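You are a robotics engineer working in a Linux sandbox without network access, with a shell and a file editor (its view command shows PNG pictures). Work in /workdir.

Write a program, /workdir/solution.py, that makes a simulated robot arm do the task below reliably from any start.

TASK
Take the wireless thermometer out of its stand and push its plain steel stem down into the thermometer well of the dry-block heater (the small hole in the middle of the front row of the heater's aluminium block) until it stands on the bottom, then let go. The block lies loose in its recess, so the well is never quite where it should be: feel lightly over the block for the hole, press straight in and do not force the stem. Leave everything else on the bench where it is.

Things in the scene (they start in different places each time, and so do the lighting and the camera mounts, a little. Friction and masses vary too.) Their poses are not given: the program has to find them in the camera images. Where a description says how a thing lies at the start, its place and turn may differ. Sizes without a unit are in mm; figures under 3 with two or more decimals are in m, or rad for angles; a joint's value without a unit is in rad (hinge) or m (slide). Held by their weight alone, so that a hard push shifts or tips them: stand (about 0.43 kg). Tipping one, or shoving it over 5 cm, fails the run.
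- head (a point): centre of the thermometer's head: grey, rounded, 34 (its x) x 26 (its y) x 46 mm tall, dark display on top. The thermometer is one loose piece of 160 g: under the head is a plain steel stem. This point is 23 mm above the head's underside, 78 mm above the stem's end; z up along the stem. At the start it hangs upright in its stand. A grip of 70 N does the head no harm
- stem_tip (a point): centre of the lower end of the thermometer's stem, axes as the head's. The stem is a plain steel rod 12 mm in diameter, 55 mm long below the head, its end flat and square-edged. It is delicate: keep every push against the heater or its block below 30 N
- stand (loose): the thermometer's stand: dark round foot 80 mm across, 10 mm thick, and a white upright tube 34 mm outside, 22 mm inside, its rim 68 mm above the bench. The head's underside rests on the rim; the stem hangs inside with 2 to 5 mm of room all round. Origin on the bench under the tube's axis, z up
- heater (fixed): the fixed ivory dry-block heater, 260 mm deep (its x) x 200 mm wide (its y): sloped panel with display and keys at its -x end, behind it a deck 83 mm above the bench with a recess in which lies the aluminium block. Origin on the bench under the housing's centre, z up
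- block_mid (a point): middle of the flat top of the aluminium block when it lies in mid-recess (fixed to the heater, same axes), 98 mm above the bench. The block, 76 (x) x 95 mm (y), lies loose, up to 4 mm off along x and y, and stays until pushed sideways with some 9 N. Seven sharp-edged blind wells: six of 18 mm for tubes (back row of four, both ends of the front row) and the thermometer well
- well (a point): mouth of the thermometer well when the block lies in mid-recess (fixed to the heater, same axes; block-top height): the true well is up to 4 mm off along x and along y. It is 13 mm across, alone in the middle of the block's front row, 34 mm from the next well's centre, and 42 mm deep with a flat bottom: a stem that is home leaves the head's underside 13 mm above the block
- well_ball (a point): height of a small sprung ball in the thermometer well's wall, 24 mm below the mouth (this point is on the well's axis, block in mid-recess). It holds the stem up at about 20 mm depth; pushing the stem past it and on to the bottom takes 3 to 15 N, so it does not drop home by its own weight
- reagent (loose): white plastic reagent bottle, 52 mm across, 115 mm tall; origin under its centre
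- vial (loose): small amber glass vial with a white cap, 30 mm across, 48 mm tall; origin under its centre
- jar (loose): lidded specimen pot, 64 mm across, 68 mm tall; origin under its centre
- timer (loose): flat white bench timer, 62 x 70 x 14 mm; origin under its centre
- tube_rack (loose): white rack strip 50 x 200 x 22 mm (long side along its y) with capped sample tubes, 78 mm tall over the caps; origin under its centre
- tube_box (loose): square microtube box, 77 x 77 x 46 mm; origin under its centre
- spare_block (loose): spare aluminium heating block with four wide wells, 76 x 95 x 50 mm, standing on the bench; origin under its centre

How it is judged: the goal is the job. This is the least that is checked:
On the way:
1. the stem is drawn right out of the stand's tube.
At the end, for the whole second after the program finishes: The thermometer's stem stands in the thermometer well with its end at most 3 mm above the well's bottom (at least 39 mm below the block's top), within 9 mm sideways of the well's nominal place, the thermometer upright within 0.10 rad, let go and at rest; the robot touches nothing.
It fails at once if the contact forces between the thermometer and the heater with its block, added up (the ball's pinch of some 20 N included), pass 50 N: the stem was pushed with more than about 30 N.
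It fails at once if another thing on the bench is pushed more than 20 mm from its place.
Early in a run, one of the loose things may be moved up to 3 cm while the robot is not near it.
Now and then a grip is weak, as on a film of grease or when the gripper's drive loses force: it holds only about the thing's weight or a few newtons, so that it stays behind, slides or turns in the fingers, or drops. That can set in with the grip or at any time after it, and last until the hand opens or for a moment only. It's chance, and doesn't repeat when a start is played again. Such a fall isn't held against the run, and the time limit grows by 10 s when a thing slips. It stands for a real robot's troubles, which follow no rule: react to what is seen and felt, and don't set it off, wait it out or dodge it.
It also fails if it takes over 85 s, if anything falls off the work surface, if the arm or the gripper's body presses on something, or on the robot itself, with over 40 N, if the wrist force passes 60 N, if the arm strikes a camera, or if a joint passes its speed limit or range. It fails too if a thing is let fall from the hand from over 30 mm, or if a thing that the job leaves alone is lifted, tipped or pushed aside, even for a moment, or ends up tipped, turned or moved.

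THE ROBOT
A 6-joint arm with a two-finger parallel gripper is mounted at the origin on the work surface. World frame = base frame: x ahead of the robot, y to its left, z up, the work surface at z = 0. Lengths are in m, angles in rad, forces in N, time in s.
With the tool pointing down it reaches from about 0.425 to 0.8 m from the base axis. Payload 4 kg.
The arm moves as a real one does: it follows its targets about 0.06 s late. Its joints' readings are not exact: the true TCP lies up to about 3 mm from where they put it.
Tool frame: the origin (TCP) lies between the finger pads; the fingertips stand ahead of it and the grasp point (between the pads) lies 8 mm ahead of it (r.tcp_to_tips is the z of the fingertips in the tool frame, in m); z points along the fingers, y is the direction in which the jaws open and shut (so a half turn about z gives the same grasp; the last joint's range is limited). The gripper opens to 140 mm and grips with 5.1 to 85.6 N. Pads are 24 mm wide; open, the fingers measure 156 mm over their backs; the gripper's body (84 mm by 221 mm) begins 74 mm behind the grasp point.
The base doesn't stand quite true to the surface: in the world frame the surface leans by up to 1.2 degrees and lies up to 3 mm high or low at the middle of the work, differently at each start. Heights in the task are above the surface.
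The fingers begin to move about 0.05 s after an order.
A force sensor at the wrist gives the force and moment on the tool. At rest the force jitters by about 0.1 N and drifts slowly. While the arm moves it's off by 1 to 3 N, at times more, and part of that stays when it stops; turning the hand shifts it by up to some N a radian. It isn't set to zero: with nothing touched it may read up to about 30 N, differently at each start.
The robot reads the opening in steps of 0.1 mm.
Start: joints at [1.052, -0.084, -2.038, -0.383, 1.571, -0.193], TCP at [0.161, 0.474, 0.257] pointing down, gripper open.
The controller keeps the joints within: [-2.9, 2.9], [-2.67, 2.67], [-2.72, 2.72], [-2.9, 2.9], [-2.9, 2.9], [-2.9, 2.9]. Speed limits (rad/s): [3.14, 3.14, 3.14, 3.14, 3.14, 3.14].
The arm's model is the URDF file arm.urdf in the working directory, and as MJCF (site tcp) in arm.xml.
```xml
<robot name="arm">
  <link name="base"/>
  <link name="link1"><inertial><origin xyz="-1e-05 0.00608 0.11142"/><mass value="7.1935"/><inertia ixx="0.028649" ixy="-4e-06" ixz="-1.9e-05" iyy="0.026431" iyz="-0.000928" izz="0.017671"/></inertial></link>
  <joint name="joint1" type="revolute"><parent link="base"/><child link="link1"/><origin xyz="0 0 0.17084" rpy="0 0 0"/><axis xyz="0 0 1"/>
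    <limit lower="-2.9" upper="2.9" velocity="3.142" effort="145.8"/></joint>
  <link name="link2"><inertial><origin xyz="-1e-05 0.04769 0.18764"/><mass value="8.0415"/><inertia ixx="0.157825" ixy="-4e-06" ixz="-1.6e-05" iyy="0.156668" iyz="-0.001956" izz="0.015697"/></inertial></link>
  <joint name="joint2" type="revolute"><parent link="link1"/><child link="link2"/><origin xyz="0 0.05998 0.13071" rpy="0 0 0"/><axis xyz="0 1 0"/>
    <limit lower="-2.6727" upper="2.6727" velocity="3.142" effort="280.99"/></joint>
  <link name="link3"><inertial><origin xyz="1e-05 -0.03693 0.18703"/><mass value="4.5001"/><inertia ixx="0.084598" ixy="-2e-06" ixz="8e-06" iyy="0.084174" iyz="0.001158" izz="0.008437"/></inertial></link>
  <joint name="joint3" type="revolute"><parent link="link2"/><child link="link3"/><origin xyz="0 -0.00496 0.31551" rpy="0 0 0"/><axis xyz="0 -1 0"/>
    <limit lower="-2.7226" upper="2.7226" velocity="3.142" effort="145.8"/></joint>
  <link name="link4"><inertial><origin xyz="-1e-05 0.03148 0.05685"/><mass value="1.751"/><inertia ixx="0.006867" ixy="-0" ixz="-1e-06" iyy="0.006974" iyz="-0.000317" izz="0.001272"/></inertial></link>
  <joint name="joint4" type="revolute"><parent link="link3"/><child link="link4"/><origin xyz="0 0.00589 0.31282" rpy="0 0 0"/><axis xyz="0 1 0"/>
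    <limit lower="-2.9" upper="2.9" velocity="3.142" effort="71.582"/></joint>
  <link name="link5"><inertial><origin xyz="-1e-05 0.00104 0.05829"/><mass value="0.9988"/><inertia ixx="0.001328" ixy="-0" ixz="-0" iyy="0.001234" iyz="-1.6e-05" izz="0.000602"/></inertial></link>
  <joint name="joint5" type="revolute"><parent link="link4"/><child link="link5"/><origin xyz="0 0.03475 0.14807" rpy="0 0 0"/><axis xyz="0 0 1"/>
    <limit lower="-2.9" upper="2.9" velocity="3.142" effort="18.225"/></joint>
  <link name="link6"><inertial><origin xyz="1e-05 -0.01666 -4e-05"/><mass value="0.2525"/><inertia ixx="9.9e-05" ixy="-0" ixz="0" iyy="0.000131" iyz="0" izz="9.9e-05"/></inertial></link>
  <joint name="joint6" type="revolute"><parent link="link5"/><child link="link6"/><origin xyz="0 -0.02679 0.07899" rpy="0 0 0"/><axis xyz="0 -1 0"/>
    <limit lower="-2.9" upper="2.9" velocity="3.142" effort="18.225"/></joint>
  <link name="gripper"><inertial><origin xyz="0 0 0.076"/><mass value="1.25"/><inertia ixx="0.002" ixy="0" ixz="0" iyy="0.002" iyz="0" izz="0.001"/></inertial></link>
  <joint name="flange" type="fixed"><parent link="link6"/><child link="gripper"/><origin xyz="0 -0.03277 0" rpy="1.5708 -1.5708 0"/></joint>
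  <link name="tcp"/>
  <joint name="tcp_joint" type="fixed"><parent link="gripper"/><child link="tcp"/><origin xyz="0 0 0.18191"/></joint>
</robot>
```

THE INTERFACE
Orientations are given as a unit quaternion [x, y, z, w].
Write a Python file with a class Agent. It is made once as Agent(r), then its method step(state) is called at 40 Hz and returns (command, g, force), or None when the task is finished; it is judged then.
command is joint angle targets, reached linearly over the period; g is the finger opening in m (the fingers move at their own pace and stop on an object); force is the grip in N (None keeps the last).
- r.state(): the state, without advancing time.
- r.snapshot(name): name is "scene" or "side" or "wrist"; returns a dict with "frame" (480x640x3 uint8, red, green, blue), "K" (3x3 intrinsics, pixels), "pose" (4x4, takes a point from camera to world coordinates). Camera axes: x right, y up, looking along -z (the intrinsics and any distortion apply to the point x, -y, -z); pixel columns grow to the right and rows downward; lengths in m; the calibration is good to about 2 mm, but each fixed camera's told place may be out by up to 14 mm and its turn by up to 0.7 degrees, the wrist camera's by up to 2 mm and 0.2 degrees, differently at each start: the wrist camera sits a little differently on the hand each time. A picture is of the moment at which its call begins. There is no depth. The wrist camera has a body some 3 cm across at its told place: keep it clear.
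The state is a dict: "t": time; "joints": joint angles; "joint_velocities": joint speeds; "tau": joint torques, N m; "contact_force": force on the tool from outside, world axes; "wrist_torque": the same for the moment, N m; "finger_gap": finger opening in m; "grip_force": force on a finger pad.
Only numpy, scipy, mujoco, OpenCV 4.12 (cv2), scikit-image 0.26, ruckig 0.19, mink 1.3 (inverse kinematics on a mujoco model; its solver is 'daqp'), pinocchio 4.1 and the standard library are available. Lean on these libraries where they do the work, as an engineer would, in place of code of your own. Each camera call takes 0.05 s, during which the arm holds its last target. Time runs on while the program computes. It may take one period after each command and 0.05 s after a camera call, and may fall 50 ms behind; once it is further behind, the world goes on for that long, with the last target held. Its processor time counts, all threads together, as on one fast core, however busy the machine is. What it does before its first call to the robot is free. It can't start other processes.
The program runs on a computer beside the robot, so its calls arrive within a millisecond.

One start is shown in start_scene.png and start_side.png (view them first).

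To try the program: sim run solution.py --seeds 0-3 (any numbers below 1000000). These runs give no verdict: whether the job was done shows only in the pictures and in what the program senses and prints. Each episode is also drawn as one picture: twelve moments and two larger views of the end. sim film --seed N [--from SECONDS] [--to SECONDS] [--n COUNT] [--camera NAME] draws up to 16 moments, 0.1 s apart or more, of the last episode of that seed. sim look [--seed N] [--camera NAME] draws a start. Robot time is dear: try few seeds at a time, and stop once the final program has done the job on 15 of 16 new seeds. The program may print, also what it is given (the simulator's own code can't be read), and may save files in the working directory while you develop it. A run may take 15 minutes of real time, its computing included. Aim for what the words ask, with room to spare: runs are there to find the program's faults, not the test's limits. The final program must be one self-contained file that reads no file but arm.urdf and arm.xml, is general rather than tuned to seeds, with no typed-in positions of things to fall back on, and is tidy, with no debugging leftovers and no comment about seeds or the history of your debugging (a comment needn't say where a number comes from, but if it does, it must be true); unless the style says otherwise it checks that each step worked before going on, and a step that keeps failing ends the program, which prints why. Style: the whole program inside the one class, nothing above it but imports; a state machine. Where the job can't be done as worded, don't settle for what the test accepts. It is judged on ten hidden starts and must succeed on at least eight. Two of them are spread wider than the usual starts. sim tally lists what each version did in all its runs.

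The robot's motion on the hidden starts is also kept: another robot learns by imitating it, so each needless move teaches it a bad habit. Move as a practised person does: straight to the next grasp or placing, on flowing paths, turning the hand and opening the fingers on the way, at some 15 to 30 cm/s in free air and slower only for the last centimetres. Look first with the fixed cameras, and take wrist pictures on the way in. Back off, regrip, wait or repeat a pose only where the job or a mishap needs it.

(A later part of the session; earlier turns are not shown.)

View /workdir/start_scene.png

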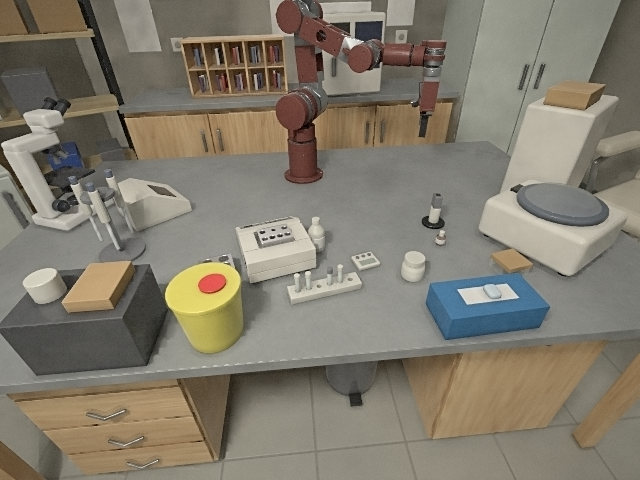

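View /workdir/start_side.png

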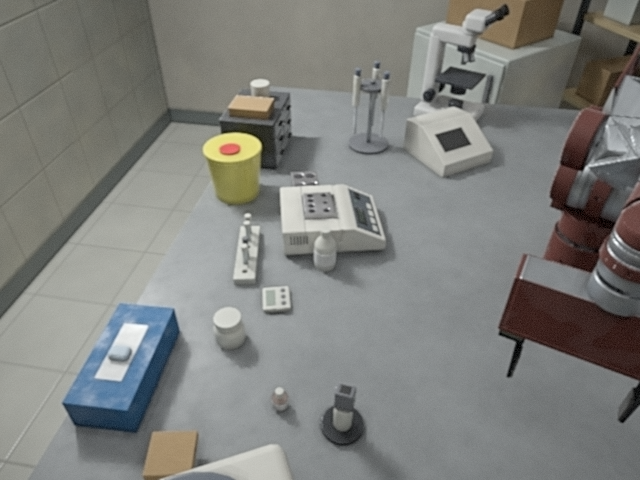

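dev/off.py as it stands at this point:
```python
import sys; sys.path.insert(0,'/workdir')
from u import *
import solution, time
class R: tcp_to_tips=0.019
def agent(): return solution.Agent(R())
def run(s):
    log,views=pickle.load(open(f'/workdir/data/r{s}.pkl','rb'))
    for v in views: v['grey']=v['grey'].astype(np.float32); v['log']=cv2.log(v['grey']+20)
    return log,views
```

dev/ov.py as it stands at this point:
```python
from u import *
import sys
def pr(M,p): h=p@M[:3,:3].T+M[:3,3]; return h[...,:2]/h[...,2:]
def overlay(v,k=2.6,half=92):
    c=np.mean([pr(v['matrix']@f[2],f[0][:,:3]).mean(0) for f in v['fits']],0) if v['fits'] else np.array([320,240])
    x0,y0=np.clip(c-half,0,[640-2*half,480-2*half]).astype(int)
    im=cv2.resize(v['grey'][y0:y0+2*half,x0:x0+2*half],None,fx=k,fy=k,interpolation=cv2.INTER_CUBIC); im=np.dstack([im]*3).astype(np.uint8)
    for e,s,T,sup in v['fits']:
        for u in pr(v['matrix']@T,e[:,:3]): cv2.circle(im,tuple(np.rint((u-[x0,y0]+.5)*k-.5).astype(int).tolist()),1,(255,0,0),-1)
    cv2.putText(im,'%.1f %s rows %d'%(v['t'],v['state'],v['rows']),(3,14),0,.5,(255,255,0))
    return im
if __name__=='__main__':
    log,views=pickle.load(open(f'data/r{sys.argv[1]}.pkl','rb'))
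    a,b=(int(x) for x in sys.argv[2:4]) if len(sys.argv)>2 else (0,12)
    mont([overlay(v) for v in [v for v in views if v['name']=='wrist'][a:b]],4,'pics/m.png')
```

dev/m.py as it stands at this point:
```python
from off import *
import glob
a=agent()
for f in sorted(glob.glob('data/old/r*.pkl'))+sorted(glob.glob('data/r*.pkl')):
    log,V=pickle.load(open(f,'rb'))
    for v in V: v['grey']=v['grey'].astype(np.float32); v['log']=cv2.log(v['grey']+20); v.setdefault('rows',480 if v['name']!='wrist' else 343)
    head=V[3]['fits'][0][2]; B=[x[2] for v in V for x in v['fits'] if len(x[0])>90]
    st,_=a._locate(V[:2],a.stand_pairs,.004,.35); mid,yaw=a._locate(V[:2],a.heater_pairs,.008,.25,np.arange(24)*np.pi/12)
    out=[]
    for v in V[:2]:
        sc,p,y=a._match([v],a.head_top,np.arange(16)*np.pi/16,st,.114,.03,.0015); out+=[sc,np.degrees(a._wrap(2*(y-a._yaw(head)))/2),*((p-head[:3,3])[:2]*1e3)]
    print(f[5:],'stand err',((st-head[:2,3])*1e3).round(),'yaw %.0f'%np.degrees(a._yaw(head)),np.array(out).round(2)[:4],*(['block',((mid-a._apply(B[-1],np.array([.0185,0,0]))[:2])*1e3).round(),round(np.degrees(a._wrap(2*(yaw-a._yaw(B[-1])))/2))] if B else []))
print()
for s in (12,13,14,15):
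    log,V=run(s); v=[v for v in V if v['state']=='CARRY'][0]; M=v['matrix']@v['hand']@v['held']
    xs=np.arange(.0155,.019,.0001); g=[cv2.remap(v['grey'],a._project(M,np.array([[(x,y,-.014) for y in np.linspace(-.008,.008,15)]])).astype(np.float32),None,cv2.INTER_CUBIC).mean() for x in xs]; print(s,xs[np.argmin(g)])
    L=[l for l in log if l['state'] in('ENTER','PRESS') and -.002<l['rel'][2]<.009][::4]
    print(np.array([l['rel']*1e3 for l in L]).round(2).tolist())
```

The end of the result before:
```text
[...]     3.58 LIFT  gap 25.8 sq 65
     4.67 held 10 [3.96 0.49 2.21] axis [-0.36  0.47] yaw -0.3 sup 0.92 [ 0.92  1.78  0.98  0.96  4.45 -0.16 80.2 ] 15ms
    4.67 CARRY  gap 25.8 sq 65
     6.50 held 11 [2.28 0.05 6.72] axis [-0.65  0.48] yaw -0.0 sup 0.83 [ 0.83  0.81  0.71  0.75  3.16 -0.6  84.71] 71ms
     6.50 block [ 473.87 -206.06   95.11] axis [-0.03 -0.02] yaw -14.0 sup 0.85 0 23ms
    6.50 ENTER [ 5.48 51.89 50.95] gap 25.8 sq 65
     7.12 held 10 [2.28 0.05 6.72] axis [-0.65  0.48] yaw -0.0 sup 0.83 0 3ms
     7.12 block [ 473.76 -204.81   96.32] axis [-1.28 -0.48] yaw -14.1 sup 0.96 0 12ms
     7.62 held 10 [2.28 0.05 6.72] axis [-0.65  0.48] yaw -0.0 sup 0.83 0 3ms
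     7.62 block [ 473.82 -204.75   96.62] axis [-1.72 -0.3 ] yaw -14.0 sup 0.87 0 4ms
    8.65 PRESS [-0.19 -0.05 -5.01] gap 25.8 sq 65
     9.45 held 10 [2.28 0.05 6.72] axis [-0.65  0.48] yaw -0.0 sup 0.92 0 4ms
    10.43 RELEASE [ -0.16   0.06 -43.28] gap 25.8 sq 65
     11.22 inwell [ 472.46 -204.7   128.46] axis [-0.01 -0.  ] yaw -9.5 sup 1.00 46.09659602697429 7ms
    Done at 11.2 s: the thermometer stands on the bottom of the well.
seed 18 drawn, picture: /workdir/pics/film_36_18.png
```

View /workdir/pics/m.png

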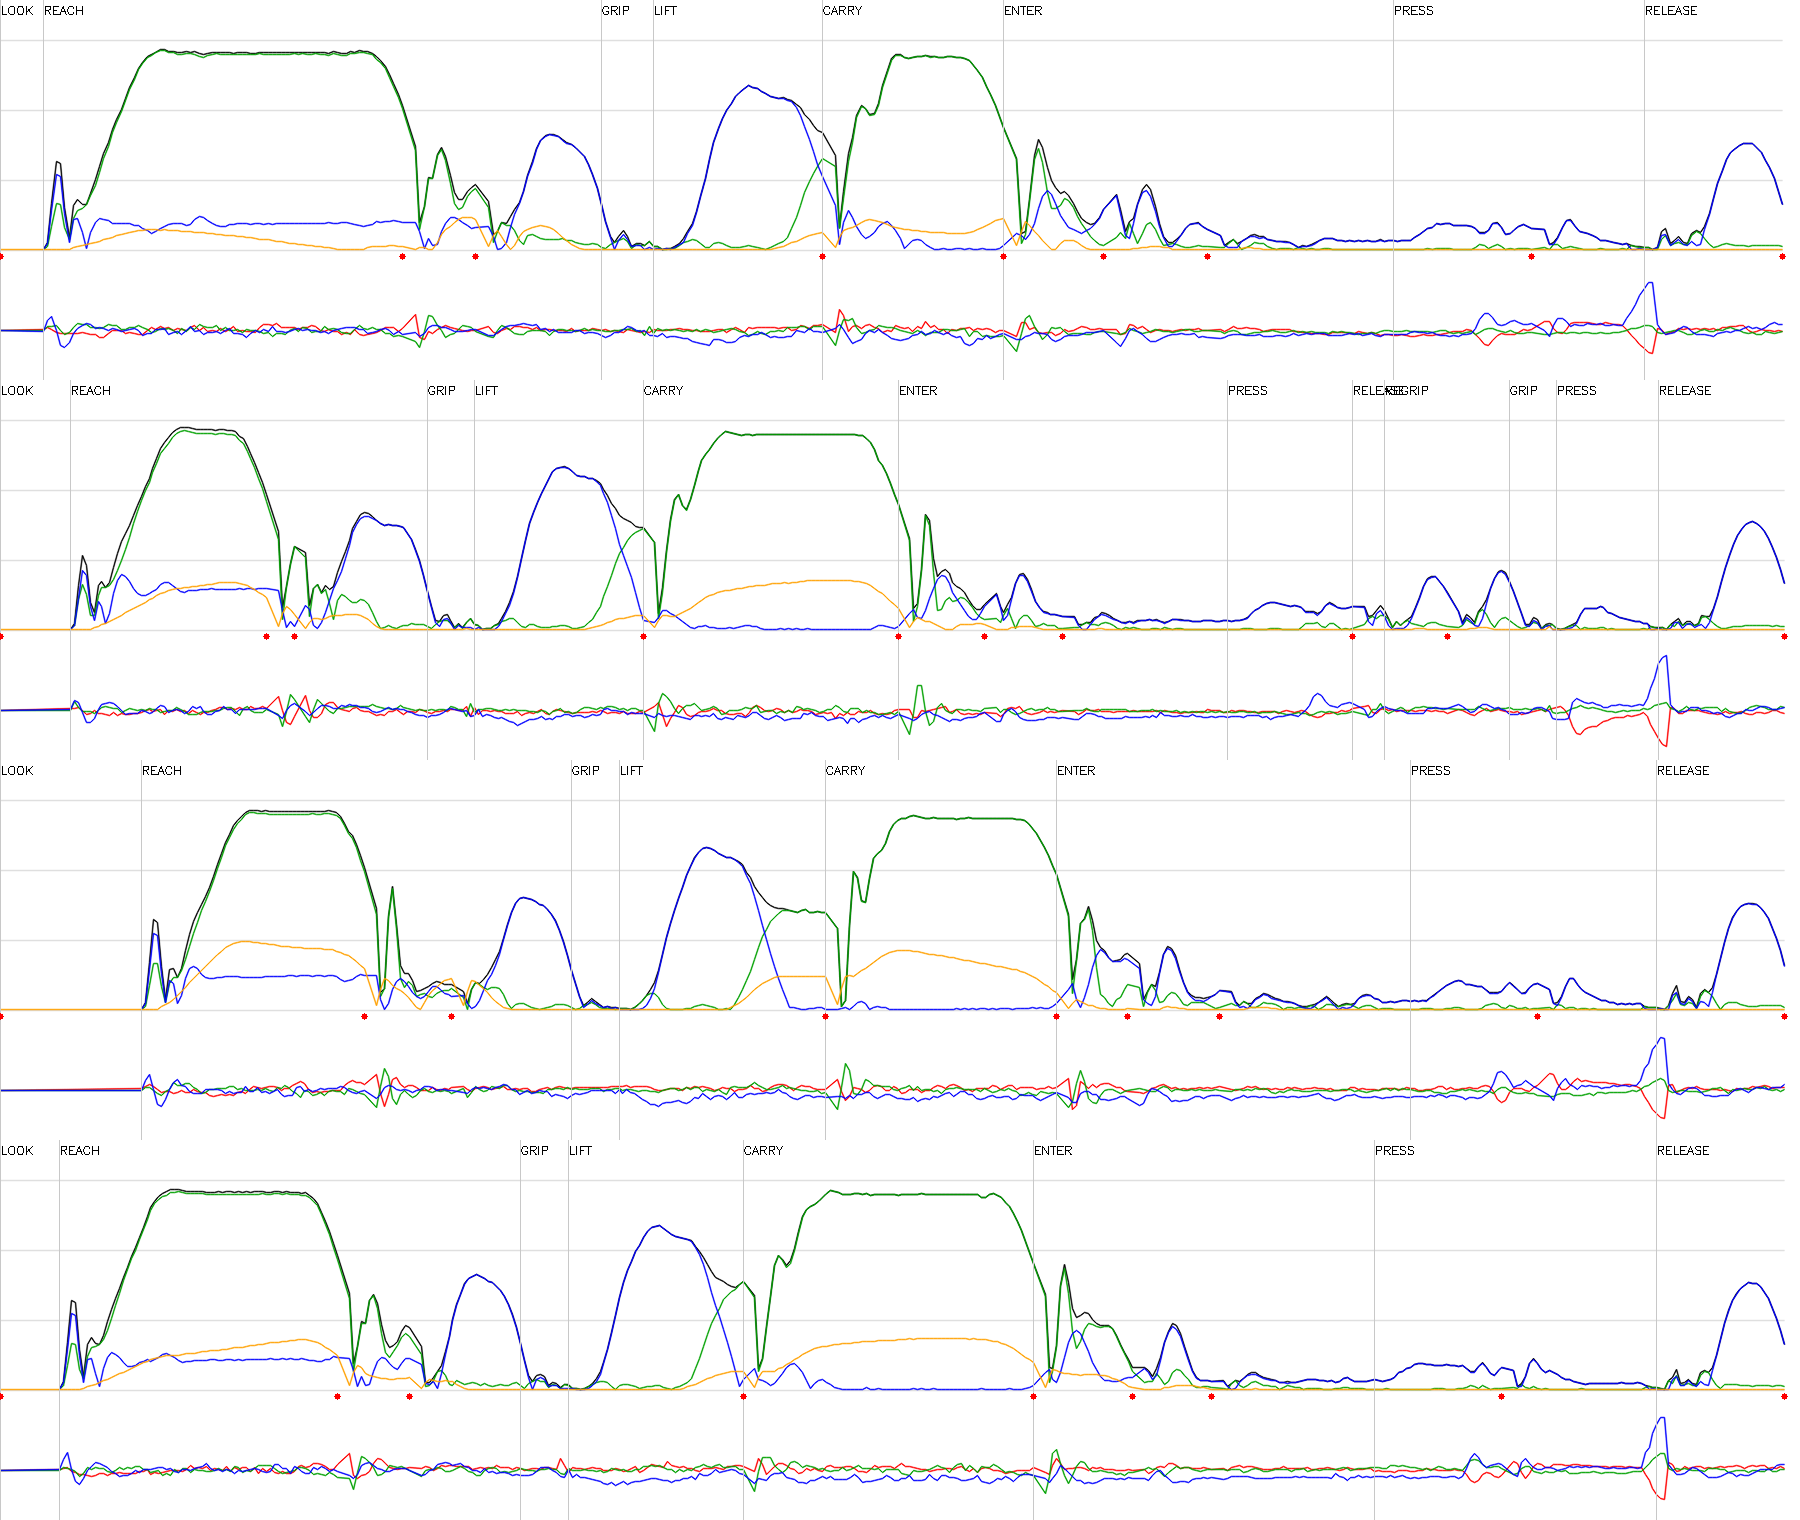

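```bash
cd /workdir; cat > dev/m.py <<'E'
from off import *
from ov import overlay
ims=[]
for s in (15,18,16):
    log,V=run(s)
    for v in V[2:6]:
        v['fits']=[f for f in v['fits'] if len(f[0])<30]
        ims.append(overlay(v,5,46))
mont(ims,4,'pics/m.png')
log,V=run(15)
for l in log[:12]: print(round(l['t'],3),l['joints'],l['hand'][:3,3],l['plan'][:3,3])
E
python dev/m.py
```

View /workdir/pics/m.png

```text
0.0 [ 1.0515 -0.0791 -2.0471 -0.3787  1.5709 -0.1925] [0.1582 0.4695 0.2494] [0.1582 0.4694 0.2493]
0.25 [ 1.0515 -0.079  -2.0473 -0.3786  1.5708 -0.1925] [0.1581 0.4694 0.2493] [0.1582 0.4694 0.2493]
0.275 [ 1.0515 -0.079  -2.0479 -0.3789  1.5708 -0.1925] [0.1581 0.4693 0.249 ] [0.1582 0.4694 0.2493]
0.3 [ 1.0515 -0.0783 -2.0498 -0.3785  1.5708 -0.1925] [0.1577 0.4685 0.2476] [0.1584 0.4693 0.2491]
0.325 [ 1.0516 -0.0767 -2.0529 -0.3768  1.5709 -0.1925] [0.1568 0.4671 0.2449] [0.1587 0.4692 0.2487]
0.35 [ 1.0515 -0.0751 -2.0558 -0.375   1.571  -0.1925] [0.156  0.4657 0.2423] [0.1591 0.4689 0.2481]
0.375 [ 1.0513 -0.0745 -2.0575 -0.3745  1.5709 -0.1925] [0.1557 0.465  0.241 ] [0.1599 0.4685 0.2473]
0.4 [ 1.0508 -0.0746 -2.0576 -0.3757  1.571  -0.1926] [0.156  0.4651 0.2412] [0.1608 0.468  0.2465]
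0.425 [ 1.0499 -0.0751 -2.0572 -0.3789  1.5711 -0.1931] [0.1569 0.4658 0.2424] [0.1622 0.4673 0.2456]
0.45 [ 1.0485 -0.0754 -2.0572 -0.3832  1.5711 -0.1938] [0.1581 0.4666 0.2435] [0.1639 0.4664 0.2447]
0.475 [ 1.0463 -0.0755 -2.058  -0.3877  1.5712 -0.1947] [0.1595 0.4669 0.2441] [0.1659 0.4653 0.2438]
0.5 [ 1.0432 -0.0754 -2.0597 -0.3917  1.5712 -0.1959] [0.1612 0.4667 0.2441] [0.1684 0.4641 0.2429]
```

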